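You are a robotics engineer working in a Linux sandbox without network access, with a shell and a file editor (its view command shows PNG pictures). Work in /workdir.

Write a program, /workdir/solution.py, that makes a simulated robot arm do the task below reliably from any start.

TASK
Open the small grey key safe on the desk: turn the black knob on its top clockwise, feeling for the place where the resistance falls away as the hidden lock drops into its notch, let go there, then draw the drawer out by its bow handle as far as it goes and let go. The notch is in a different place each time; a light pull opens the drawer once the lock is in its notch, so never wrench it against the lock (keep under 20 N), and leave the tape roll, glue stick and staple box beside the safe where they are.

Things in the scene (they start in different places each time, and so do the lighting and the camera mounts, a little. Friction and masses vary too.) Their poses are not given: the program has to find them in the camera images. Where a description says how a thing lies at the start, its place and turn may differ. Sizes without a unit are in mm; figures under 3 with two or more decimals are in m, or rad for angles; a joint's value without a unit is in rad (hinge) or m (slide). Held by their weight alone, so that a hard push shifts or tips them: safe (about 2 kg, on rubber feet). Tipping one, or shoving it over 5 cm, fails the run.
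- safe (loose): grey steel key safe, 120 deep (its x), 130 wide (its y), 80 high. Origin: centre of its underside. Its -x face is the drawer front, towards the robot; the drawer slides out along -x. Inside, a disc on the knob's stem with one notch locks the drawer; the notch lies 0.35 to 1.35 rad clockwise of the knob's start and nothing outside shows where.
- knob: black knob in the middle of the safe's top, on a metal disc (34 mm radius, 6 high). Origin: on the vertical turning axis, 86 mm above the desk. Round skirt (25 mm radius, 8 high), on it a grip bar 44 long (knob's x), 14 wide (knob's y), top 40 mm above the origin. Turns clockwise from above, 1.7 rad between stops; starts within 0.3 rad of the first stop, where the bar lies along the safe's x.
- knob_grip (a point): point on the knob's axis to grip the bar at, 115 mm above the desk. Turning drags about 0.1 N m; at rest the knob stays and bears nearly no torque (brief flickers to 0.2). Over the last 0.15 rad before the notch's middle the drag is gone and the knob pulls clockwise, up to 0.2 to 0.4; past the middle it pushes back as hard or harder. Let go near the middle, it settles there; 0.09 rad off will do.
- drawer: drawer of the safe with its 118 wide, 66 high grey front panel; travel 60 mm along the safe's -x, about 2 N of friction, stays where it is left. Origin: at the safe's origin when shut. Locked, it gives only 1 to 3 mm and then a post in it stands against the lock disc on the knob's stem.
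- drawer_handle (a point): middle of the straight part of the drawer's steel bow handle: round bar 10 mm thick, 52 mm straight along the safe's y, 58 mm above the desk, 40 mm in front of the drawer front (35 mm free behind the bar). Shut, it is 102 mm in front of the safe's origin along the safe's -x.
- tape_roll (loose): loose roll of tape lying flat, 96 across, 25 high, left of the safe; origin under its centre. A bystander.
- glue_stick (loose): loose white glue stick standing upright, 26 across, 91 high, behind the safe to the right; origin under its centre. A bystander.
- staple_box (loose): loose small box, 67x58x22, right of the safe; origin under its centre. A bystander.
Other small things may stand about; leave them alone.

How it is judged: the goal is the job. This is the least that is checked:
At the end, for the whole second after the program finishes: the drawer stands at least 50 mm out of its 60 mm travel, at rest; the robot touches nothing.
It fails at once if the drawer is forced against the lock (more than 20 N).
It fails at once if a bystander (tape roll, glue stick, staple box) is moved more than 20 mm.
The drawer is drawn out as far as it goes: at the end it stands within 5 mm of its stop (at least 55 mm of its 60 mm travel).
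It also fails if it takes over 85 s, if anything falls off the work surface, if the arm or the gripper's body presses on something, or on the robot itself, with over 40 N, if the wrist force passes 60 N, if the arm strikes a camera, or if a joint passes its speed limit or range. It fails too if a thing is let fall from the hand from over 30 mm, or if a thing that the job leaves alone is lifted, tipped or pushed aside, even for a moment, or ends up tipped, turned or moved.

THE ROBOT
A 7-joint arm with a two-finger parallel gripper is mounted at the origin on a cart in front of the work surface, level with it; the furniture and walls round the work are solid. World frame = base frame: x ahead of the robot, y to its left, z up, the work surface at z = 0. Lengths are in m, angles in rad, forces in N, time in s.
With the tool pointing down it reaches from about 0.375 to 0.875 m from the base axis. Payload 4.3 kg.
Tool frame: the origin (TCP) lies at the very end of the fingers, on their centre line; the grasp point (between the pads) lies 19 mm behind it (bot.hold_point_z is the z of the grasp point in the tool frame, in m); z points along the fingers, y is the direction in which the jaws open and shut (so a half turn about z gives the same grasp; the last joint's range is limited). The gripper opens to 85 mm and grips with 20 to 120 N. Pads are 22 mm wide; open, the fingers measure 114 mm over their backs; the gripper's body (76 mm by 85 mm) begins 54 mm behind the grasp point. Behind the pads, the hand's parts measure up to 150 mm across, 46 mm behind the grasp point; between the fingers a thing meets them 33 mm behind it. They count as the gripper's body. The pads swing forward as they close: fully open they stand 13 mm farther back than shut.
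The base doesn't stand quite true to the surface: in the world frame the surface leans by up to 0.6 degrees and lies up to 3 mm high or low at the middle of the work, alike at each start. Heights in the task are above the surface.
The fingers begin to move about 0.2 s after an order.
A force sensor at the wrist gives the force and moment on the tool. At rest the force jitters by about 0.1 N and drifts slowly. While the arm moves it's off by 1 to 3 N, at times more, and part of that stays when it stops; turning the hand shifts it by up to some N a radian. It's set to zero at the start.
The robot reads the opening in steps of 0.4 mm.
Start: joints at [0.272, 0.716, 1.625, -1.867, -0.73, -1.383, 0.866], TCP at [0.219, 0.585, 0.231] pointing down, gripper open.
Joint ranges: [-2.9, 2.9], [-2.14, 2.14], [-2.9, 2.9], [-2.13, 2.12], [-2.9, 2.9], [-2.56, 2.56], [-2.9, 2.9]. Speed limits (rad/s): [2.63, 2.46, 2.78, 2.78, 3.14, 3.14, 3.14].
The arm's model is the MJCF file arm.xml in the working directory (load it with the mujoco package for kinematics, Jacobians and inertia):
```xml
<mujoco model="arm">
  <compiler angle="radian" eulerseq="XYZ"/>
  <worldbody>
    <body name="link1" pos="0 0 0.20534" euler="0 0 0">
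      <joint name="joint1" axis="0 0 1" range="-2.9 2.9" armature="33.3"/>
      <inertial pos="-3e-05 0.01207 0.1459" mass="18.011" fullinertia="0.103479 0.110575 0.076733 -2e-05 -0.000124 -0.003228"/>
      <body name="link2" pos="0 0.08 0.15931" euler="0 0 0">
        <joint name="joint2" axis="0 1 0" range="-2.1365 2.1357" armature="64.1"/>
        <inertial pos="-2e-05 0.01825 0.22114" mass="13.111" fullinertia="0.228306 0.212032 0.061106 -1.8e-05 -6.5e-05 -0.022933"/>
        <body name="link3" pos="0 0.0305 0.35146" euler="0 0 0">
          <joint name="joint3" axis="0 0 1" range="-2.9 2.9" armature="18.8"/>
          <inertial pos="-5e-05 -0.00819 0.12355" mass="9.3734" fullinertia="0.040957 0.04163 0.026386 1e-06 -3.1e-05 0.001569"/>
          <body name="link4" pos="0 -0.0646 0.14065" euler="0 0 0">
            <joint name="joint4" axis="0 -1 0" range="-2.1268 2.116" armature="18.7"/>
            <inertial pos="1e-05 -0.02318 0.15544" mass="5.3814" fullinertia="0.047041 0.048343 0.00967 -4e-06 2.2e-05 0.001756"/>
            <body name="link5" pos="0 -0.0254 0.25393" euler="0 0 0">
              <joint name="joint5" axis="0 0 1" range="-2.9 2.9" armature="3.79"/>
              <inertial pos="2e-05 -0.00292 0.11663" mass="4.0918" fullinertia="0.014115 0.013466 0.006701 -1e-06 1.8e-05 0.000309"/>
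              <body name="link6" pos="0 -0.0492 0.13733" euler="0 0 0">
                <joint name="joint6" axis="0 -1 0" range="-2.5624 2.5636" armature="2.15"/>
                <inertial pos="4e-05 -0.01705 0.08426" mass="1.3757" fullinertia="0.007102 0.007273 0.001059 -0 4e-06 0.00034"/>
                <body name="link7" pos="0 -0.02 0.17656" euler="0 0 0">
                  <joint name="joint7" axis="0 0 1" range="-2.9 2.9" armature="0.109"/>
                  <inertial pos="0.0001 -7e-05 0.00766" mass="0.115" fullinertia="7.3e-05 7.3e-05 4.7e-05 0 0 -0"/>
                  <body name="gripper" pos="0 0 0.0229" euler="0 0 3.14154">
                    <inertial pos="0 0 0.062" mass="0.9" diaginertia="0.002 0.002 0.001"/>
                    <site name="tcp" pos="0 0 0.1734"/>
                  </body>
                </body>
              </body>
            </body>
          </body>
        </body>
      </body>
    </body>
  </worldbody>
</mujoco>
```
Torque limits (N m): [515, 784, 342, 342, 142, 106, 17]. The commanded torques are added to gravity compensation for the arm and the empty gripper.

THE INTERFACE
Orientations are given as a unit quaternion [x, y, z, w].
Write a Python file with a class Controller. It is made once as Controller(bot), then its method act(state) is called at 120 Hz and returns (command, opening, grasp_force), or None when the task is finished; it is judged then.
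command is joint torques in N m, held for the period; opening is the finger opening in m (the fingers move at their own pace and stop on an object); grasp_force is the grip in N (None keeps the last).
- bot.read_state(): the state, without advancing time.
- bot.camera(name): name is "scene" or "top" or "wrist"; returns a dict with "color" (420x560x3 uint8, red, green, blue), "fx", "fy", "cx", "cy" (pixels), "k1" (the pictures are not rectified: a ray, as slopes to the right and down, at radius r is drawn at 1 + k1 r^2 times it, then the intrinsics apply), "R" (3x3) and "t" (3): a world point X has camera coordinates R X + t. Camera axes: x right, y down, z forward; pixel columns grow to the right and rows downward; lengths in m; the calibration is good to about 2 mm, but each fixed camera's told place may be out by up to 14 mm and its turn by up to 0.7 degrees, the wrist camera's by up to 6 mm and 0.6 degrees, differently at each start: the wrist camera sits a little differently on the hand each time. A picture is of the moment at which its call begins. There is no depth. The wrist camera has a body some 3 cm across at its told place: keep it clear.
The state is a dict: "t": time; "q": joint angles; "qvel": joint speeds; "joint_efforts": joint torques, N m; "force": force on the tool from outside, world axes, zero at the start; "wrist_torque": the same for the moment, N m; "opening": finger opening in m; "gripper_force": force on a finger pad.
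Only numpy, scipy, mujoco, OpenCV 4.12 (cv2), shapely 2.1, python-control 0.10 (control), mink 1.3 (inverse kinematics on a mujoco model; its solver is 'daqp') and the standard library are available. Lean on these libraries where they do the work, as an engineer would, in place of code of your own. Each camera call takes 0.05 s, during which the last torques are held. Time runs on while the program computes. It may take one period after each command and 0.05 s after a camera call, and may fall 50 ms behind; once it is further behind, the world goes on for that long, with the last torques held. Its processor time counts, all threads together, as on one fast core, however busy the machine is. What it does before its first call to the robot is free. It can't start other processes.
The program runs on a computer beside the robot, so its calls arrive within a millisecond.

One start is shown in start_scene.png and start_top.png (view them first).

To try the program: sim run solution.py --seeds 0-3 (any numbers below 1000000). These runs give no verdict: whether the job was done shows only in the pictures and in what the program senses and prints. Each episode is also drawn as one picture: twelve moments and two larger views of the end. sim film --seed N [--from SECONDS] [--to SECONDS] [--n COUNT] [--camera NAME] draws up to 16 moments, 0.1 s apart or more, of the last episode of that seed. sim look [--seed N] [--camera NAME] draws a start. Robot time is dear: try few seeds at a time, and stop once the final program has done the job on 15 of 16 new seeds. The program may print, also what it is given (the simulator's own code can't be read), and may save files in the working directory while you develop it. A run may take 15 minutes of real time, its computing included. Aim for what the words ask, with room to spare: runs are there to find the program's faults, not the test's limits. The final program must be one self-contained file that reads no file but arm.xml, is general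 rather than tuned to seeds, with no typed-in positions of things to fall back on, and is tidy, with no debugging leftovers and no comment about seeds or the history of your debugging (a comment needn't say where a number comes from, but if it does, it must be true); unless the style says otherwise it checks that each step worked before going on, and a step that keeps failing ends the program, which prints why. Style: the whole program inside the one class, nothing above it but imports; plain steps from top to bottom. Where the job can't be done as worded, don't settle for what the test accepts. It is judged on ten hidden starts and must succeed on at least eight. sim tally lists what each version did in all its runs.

View /workdir/start_scene.png

View /workdir/start_top.png

```bash
cd /workdir; ls -la; cat arm.xml; sim --help; sim run --help; sim look --help; sim film --help; nproc; python -V
```

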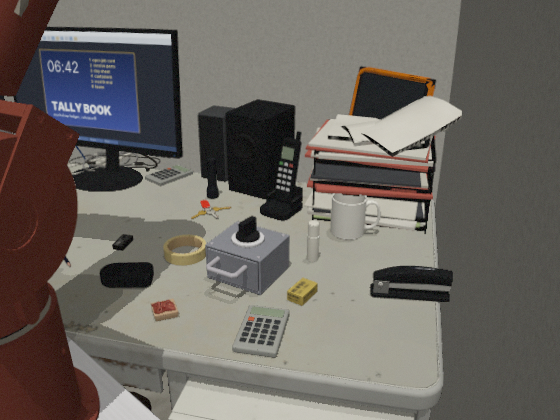

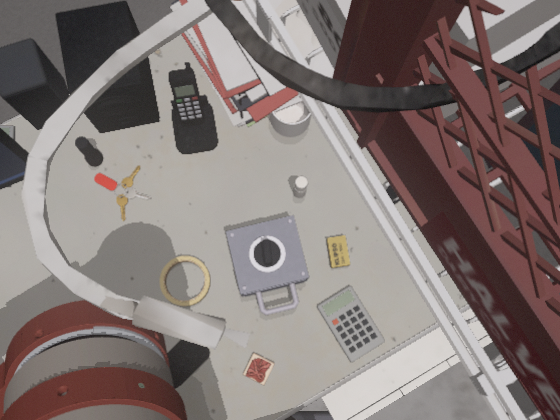

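```text
total 736
drwxr-xr-x  3 agent agent   4096 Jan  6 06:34 .
drwxr-xr-x 23 root  root    4096 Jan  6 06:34 ..
-rw-r--r--  1 agent agent   2430 Jan  1  1970 arm.xml
drwxr-xr-x  2 agent agent   4096 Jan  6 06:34 pics
-rw-r--r--  1 agent agent 376331 Jan  1  1970 start_scene.png
-rw-r--r--  1 agent agent 358765 Jan  1  1970 start_top.png
<mujoco model="arm">
  <compiler angle="radian" eulerseq="XYZ"/>
  <worldbody>
    <body name="link1" pos="0 0 0.20534" euler="0 0 0">
      <joint name="joint1" axis="0 0 1" range="-2.9 2.9" armature="33.3"/>
      <inertial pos="-3e-05 0.01207 0.1459" mass="18.011" fullinertia="0.103479 0.110575 0.076733 -2e-05 -0.000124 -0.003228"/>
      <body name="link2" pos="0 0.08 0.15931" euler="0 0 0">
        <joint name="joint2" axis="0 1 0" range="-2.1365 2.1357" armature="64.1"/>
        <inertial pos="-2e-05 0.01825 0.22114" mass="13.111" fullinertia="0.228306 0.212032 0.061106 -1.8e-05 -6.5e-05 -0.022933"/>
        <body name="link3" pos="0 0.0305 0.35146" euler="0 0 0">
          <joint name="joint3" axis="0 0 1" range="-2.9 2.9" armature="18.8"/>
          <inertial pos="-5e-05 -0.00819 0.12355" mass="9.3734" fullinertia="0.040957 0.04163 0.026386 1e-06 -3.1e-05 0.001569"/>
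          <body name="link4" pos="0 -0.0646 0.14065" euler="0 0 0">
            <joint name="joint4" axis="0 -1 0" range="-2.1268 2.116" armature="18.7"/>
            <inertial pos="1e-05 -0.02318 0.15544" mass="5.3814" fullinertia="0.047041 0.048343 0.00967 -4e-06 2.2e-05 0.001756"/>
            <body name="link5" pos="0 -0.0254 0.25393" euler="0 0 0">
              <joint name="joint5" axis="0 0 1" range="-2.9 2.9" armature="3.79"/>
              <inertial pos="2e-05 -0.00292 0.11663" mass="4.0918" fullinertia="0.014115 0.013466 0.006701 -1e-06 1.8e-05 0.000309"/>
              <body name="link6" pos="0 -0.0492 0.13733" euler="0 0 0">
                <joint name="joint6" axis="0 -1 0" range="-2.5624 2.5636" armature="2.15"/>
                <inertial pos="4e-05 -0.01705 0.08426" mass="1.3757" fullinertia="0.007102 0.007273 0.001059 -0 4e-06 0.00034"/>
                <body name="link7" pos="0 -0.02 0.17656" euler="0 0 0">
                  <joint name="joint7" axis="0 0 1" range="-2.9 2.9" armature="0.109"/>
                  <inertial pos="0.0001 -7e-05 0.00766" mass="0.115" fullinertia="7.3e-05 7.3e-05 4.7e-05 0 0 -0"/>
                  <body name="gripper" pos="0 0 0.0229" euler="0 0 3.14154">
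                    <inertial pos="0 0 0.062" mass="0.9" diaginertia="0.002 0.002 0.001"/>
                    <site name="tcp" pos="0 0 0.1734"/>
                  </body>
                </body>
              </body>
            </body>
          </body>
        </body>
      </body>
    </body>
  </worldbody>
</mujoco>usage: sim [-h] {run,look,film,tally} ...

positional arguments:
  {run,look,film,tally}

options:
  -h, --help            show this help message and exit
usage: sim run [-h] [--seeds SEEDS] [--film] program

positional arguments:
  program

options:
  -h, --help     show this help message and exit
  --seeds SEEDS
  --film
usage: sim look [-h] [--seed SEED] [--camera CAMERA]

options:
  -h, --help       show this help message and exit
  --seed SEED
  --camera CAMERA
usage: sim film [-h] [--seed SEED] [--from START] [--to STOP] [--n N]
                [--camera CAMERA]

options:
  -h, --help       show this help message and exit
  --seed SEED
  --from START
  --to STOP
  --n N
  --camera CAMERA
4
Python 3.13.15
```

```bash
cd /workdir; for s in 1 2 3 4 5 6; do sim look --seed $s --camera top; done; sim look --seed 1 --camera wrist; sim look --seed 1; ls pics; python -c "
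import matplotlib" 
```

```text
picture: /workdir/pics/look_1.png
picture: /workdir/pics/look_2.png
picture: /workdir/pics/look_3.png
picture: /workdir/pics/look_4.png
picture: /workdir/pics/look_5.png
picture: /workdir/pics/look_6.png
picture: /workdir/pics/look_7.png
picture: /workdir/pics/look_8.png
look_1.png
look_2.png
look_3.png
look_4.png
look_5.png
look_6.png
look_7.png
look_8.png
```

```bash
cd /workdir; python -c "
import cv2,numpy as np
I=[cv2.imread(f'pics/look_{i}.png') for i in range(1,9)]
print([i.shape for i in I])
I=[cv2.resize(i,(560,420)) for i in I]
cv2.imwrite('m.png',np.vstack([np.hstack(I[0:3]),np.hstack(I[3:6]),np.hstack(I[6:8]+[I[0]*0])]))"
```

View /workdir/m.png

```text
[(420, 560, 3), (420, 560, 3), (420, 560, 3), (420, 560, 3), (420, 560, 3), (420, 560, 3), (420, 560, 3), (420, 560, 3)]
```

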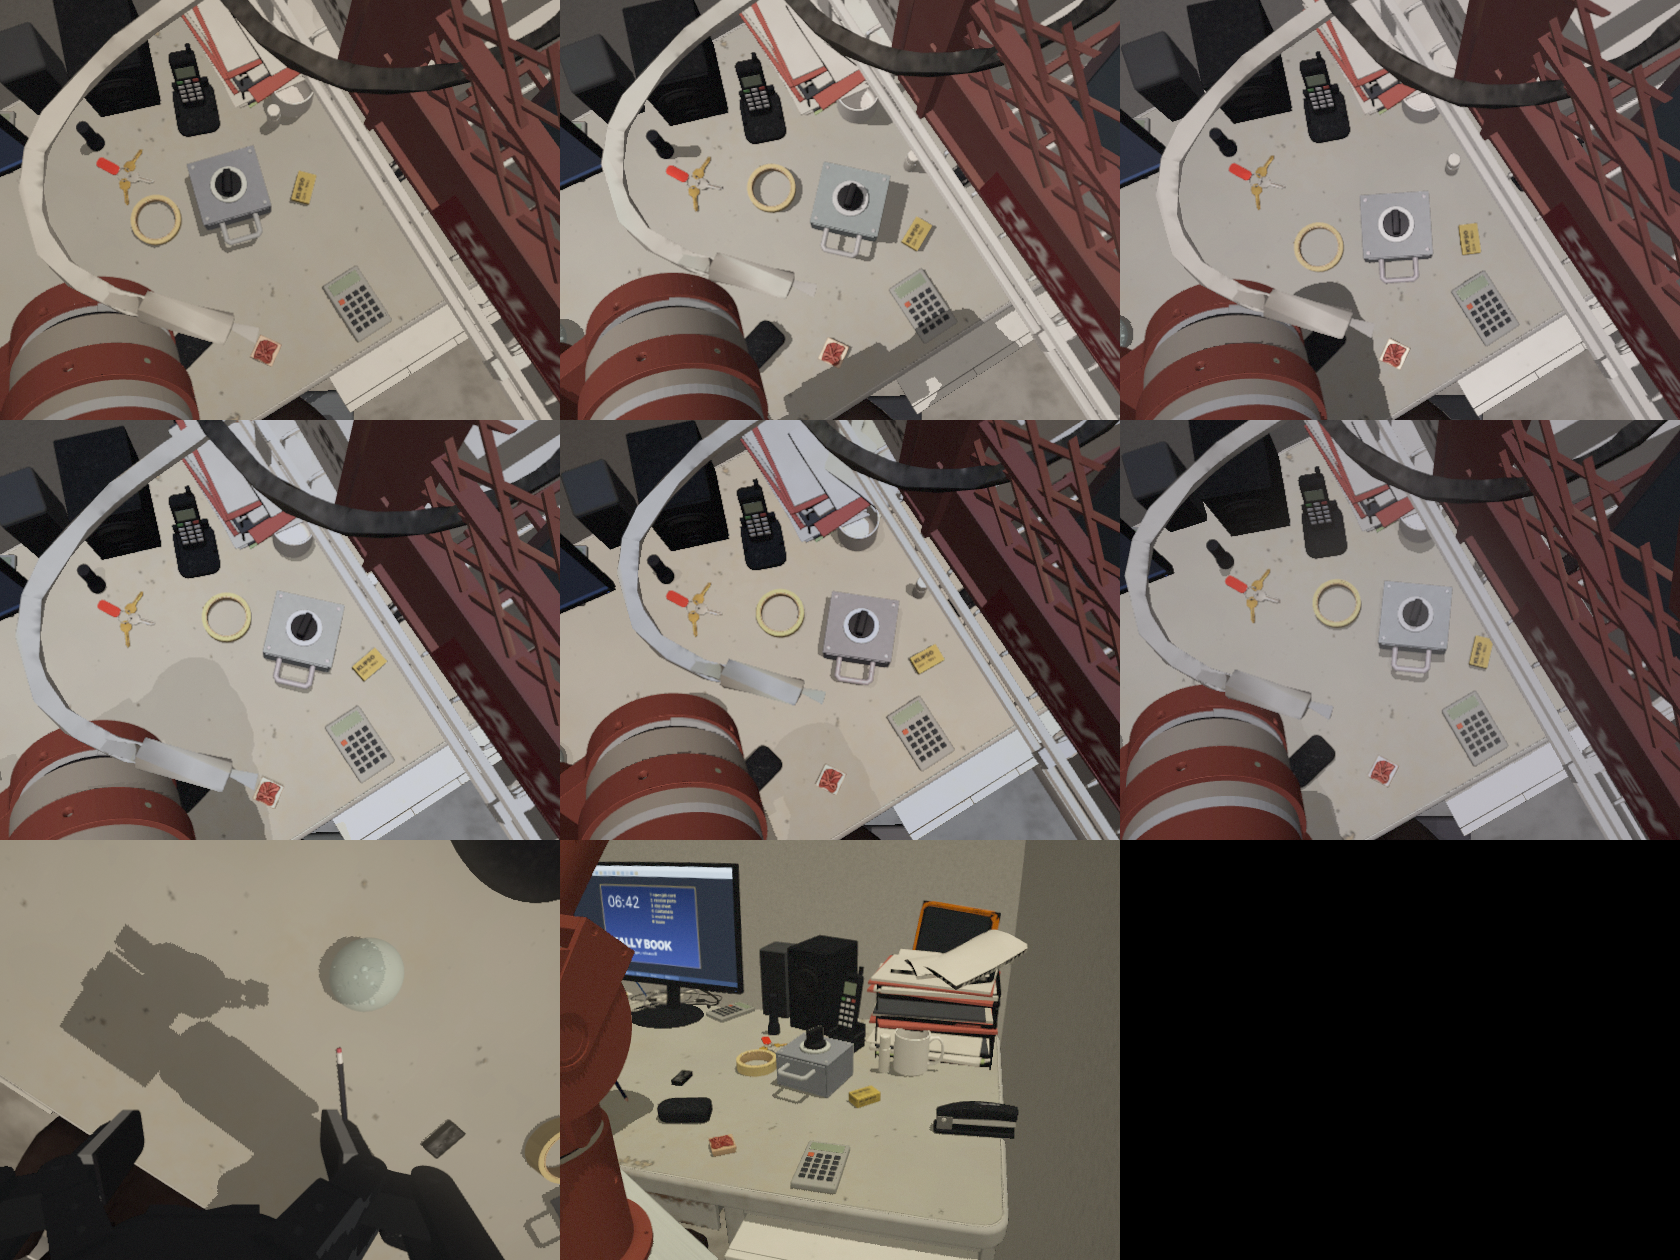

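```bash
cd /workdir; mkdir -p d; cat > probe.py <<'E'
import numpy as np, pickle, time, os
class Controller:
    def __init__(s,bot):
        s.bot=bot
        d={n:bot.camera(n) for n in ['top','scene','wrist']}
        d['state']=bot.read_state()
        print(bot.hold_point_z,[a for a in dir(bot) if a[0]!='_'])
        print(d['state'])
        for n in ['top','scene','wrist']:
            c=d[n]; R=np.array(c['R']); print(n,{k:c[k] for k in ['fx','fy','cx','cy','k1']},-R.T@c['t'],R.round(3).tolist())
        pickle.dump(d,open('d/p%03d.pkl'%len(os.listdir('d')),'wb'))
    def act(s,st): return None
E
sim run probe.py --seeds 0-3; ls d
```

```text
seed 0: ran (1.45 s)
  peaks (forces smoothed over 0.04 s; joint_speed as a share of its limit): {'wrist_N': 0.03, 'joint_speed': 0.0}
  printed:
    -0.0187 ['MotionError', 'camera', 'hold_point_z', 'read_state']
    {'t': 0.15, 'q': array([ 0.27159275,  0.71621625,  1.62431067, -1.86708076, -0.72986319,
           -1.38330151,  0.86590032]), 'qvel': array([-4.53667814e-04,  1.29484605e-04, -2.40732264e-04, -7.80621546e-05,
           -1.77618524e-05, -3.42988503e-04, -3.44853265e-04]), 'joint_efforts': array([ 9.22761438e-01, -8.78867564e+01,  2.11116413e+01,  2.37816643e+01,
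           -1.61043212e+00, -2.70978817e-02,  1.57493874e-02]), 'force': array([-0.00222163,  0.05119587, -0.05108378]), 'wrist_torque': array([ 0.00557715,  0.00245898, -0.00072515]), 'gripper_force': 0.0, 'opening': 0.08554}
    top {'fx': 716.5119263855912, 'fy': 716.5119263855912, 'cx': 278.1398980154482, 'cy': 206.92399758244224, 'k1': 0.03144685875714204} [0.36749658 0.06066351 1.38701337] [[-0.003, -1.0, 0.007], [-0.983, 0.002, -0.182], [0.182, -0.007, -0.983]]
    scene {'fx': 553.2855118120336, 'fy': 553.2855118120336, 'cx': 275.3158612429797, 'cy': 214.94105734783508, 'k1': -0.13874681113152612} [-0.16174459 -0.69570182  0.60255842] [[0.684, -0.729, -0.027], [-0.34, -0.285, -0.896], [0.646, 0.622, -0.442]]
    wrist {'fx': 301.8867462787223, 'fy': 301.8867462787223, 'cx': 270.30199185224717, 'cy': 212.11457755925824, 'k1': -0.017054320535805585} [0.25803309 0.64825602 0.37320473] [[0.936, -0.351, 0.0], [-0.336, -0.896, 0.288], [-0.101, -0.27, -0.957]]
seed 1: ran (1.45 s)
  peaks (forces smoothed over 0.04 s; joint_speed as a share of its limit): {'wrist_N': 0.03, 'joint_speed': 0.0}
  printed:
    -0.0187 ['MotionError', 'camera', 'hold_point_z', 'read_state']
    {'t': 0.15, 'q': array([ 0.27158959,  0.7162133 ,  1.62431124, -1.86708239, -0.72986211,
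           -1.3833003 ,  0.86589993]), 'qvel': array([ 1.56031605e-04, -7.31184516e-04, -2.00817482e-04, -2.91329723e-06,
            3.71373309e-04,  2.27387936e-04,  2.19997110e-04]), 'joint_efforts': array([ 9.38496833e-01, -8.79004085e+01,  2.10351301e+01,  2.37734443e+01,
           -1.69548822e+00,  9.77294582e-02,  4.88212815e-02]), 'force': array([ 0.04411035, -0.00370493, -0.00791886]), 'wrist_torque': array([-0.00291161, -0.00034048, -0.0035761 ]), 'gripper_force': 0.0, 'opening': 0.08554}
    top {'fx': 716.5119263855912, 'fy': 716.5119263855912, 'cx': 278.1398980154482, 'cy': 206.92399758244224, 'k1': 0.03144685875714204} [0.35744828 0.05293798 1.37615179] [[-0.019, -1.0, 0.003], [-0.987, 0.018, -0.158], [0.158, -0.006, -0.987]]
    scene {'fx': 553.2855118120336, 'fy': 553.2855118120336, 'cx': 275.3158612429797, 'cy': 214.94105734783508, 'k1': -0.13874681113152612} [-0.14208057 -0.67500538  0.59758743] [[0.691, -0.722, 0.003], [-0.315, -0.305, -0.899], [0.65, 0.62, -0.439]]
    wrist {'fx': 301.8867462787223, 'fy': 301.8867462787223, 'cx': 270.30199185224717, 'cy': 212.11457755925824, 'k1': -0.017054320535805585} [0.25803171 0.64825679 0.37320683] [[0.936, -0.351, 0.0], [-0.336, -0.896, 0.288], [-0.101, -0.27, -0.957]]
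seed 2: ran (1.45 s)
  peaks (forces smoothed over 0.04 s; joint_speed as a share of its limit): {'wrist_N': 0.03, 'joint_speed': 0.0}
  printed:
    -0.0187 ['MotionError', 'camera', 'hold_point_z', 'read_state']
    {'t': 0.15, 'q': array([ 0.27159316,  0.71621422,  1.62431302, -1.86708414, -0.72986081,
           -1.38330202,  0.86590241]), 'qvel': array([-0.00083113,  0.00059395,  0.00032582,  0.00026905, -0.00056611,
            0.00015965, -0.00090362]), 'joint_efforts': array([ 9.24967342e-01, -8.78968890e+01,  2.10739768e+01,  2.37603786e+01,
           -1.74851235e+00,  7.04679267e-02, -2.23102781e-02]), 'force': array([-0.03398668, -0.00232042,  0.00648397]), 'wrist_torque': array([ 0.00242579, -0.00126184, -0.00460863]), 'gripper_force': 0.0, 'opening': 0.08554}
    top {'fx': 716.5119263855912, 'fy': 716.5119263855912, 'cx': 278.1398980154482, 'cy': 206.92399758244224, 'k1': 0.03144685875714204} [0.35049048 0.04177862 1.41397172] [[-0.03, -1.0, -0.005], [-0.983, 0.031, -0.181], [0.181, -0.0, -0.983]]
    scene {'fx': 553.2855118120336, 'fy': 553.2855118120336, 'cx': 275.3158612429797, 'cy': 214.94105734783508, 'k1': -0.13874681113152612} [-0.16897711 -0.68955282  0.60314134] [[0.693, -0.721, 0.007], [-0.316, -0.313, -0.896], [0.647, 0.619, -0.445]]
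    wrist {'fx': 301.8867462787223, 'fy': 301.8867462787223, 'cx': 270.30199185224717, 'cy': 212.11457755925824, 'k1': -0.017054320535805585} [0.25803151 0.64825323 0.37321074] [[0.936, -0.351, 0.0], [-0.336, -0.896, 0.288], [-0.101, -0.27, -0.957]]
seed 3: ran (1.45 s)
  peaks (forces smoothed over 0.04 s; joint_speed as a share of its limit): {'wrist_N': 0.03, 'joint_speed': 0.0}
  printed:
    -0.0187 ['MotionError', 'camera', 'hold_point_z', 'read_state']
    {'t': 0.15, 'q': array([ 0.27159364,  0.71622011,  1.62431183, -1.86708471, -0.72986176,
           -1.38330422,  0.86589962]), 'qvel': array([-3.81489662e-04, -8.51257093e-05,  2.65433992e-04,  2.98760925e-04,
            5.01181218e-04,  3.93831816e-04,  2.90143872e-04]), 'joint_efforts': array([ 9.26436683e-01, -8.79301822e+01,  2.10786263e+01,  2.37775726e+01,
           -1.66300532e+00, -4.68039769e-02, -7.70254918e-02]), 'force': array([ 0.01091701, -0.03664669, -0.06613345]), 'wrist_torque': array([-0.00274405,  0.00216658, -0.00215922]), 'gripper_force': 0.0, 'opening': 0.08554}
    top {'fx': 716.5119263855912, 'fy': 716.5119263855912, 'cx': 278.1398980154482, 'cy': 206.92399758244224, 'k1': 0.03144685875714204} [0.36485311 0.04181656 1.40729278] [[-0.012, -1.0, 0.005], [-0.986, 0.011, -0.165], [0.165, -0.007, -0.986]]
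    scene {'fx': 553.2855118120336, 'fy': 553.2855118120336, 'cx': 275.3158612429797, 'cy': 214.94105734783508, 'k1': -0.13874681113152612} [-0.15685219 -0.67604545  0.60799426] [[0.714, -0.699, 0.035], [-0.288, -0.339, -0.896], [0.638, 0.63, -0.443]]
    wrist {'fx': 301.8867462787223, 'fy': 301.8867462787223, 'cx': 270.30199185224717, 'cy': 212.11457755925824, 'k1': -0.017054320535805585} [0.25803286 0.64825531 0.37320588] [[0.936, -0.351, 0.0], [-0.336, -0.896, 0.288], [-0.101, -0.27, -0.957]]
4 run
p000.pkl
p001.pkl
p002.pkl
p003.pkl
```

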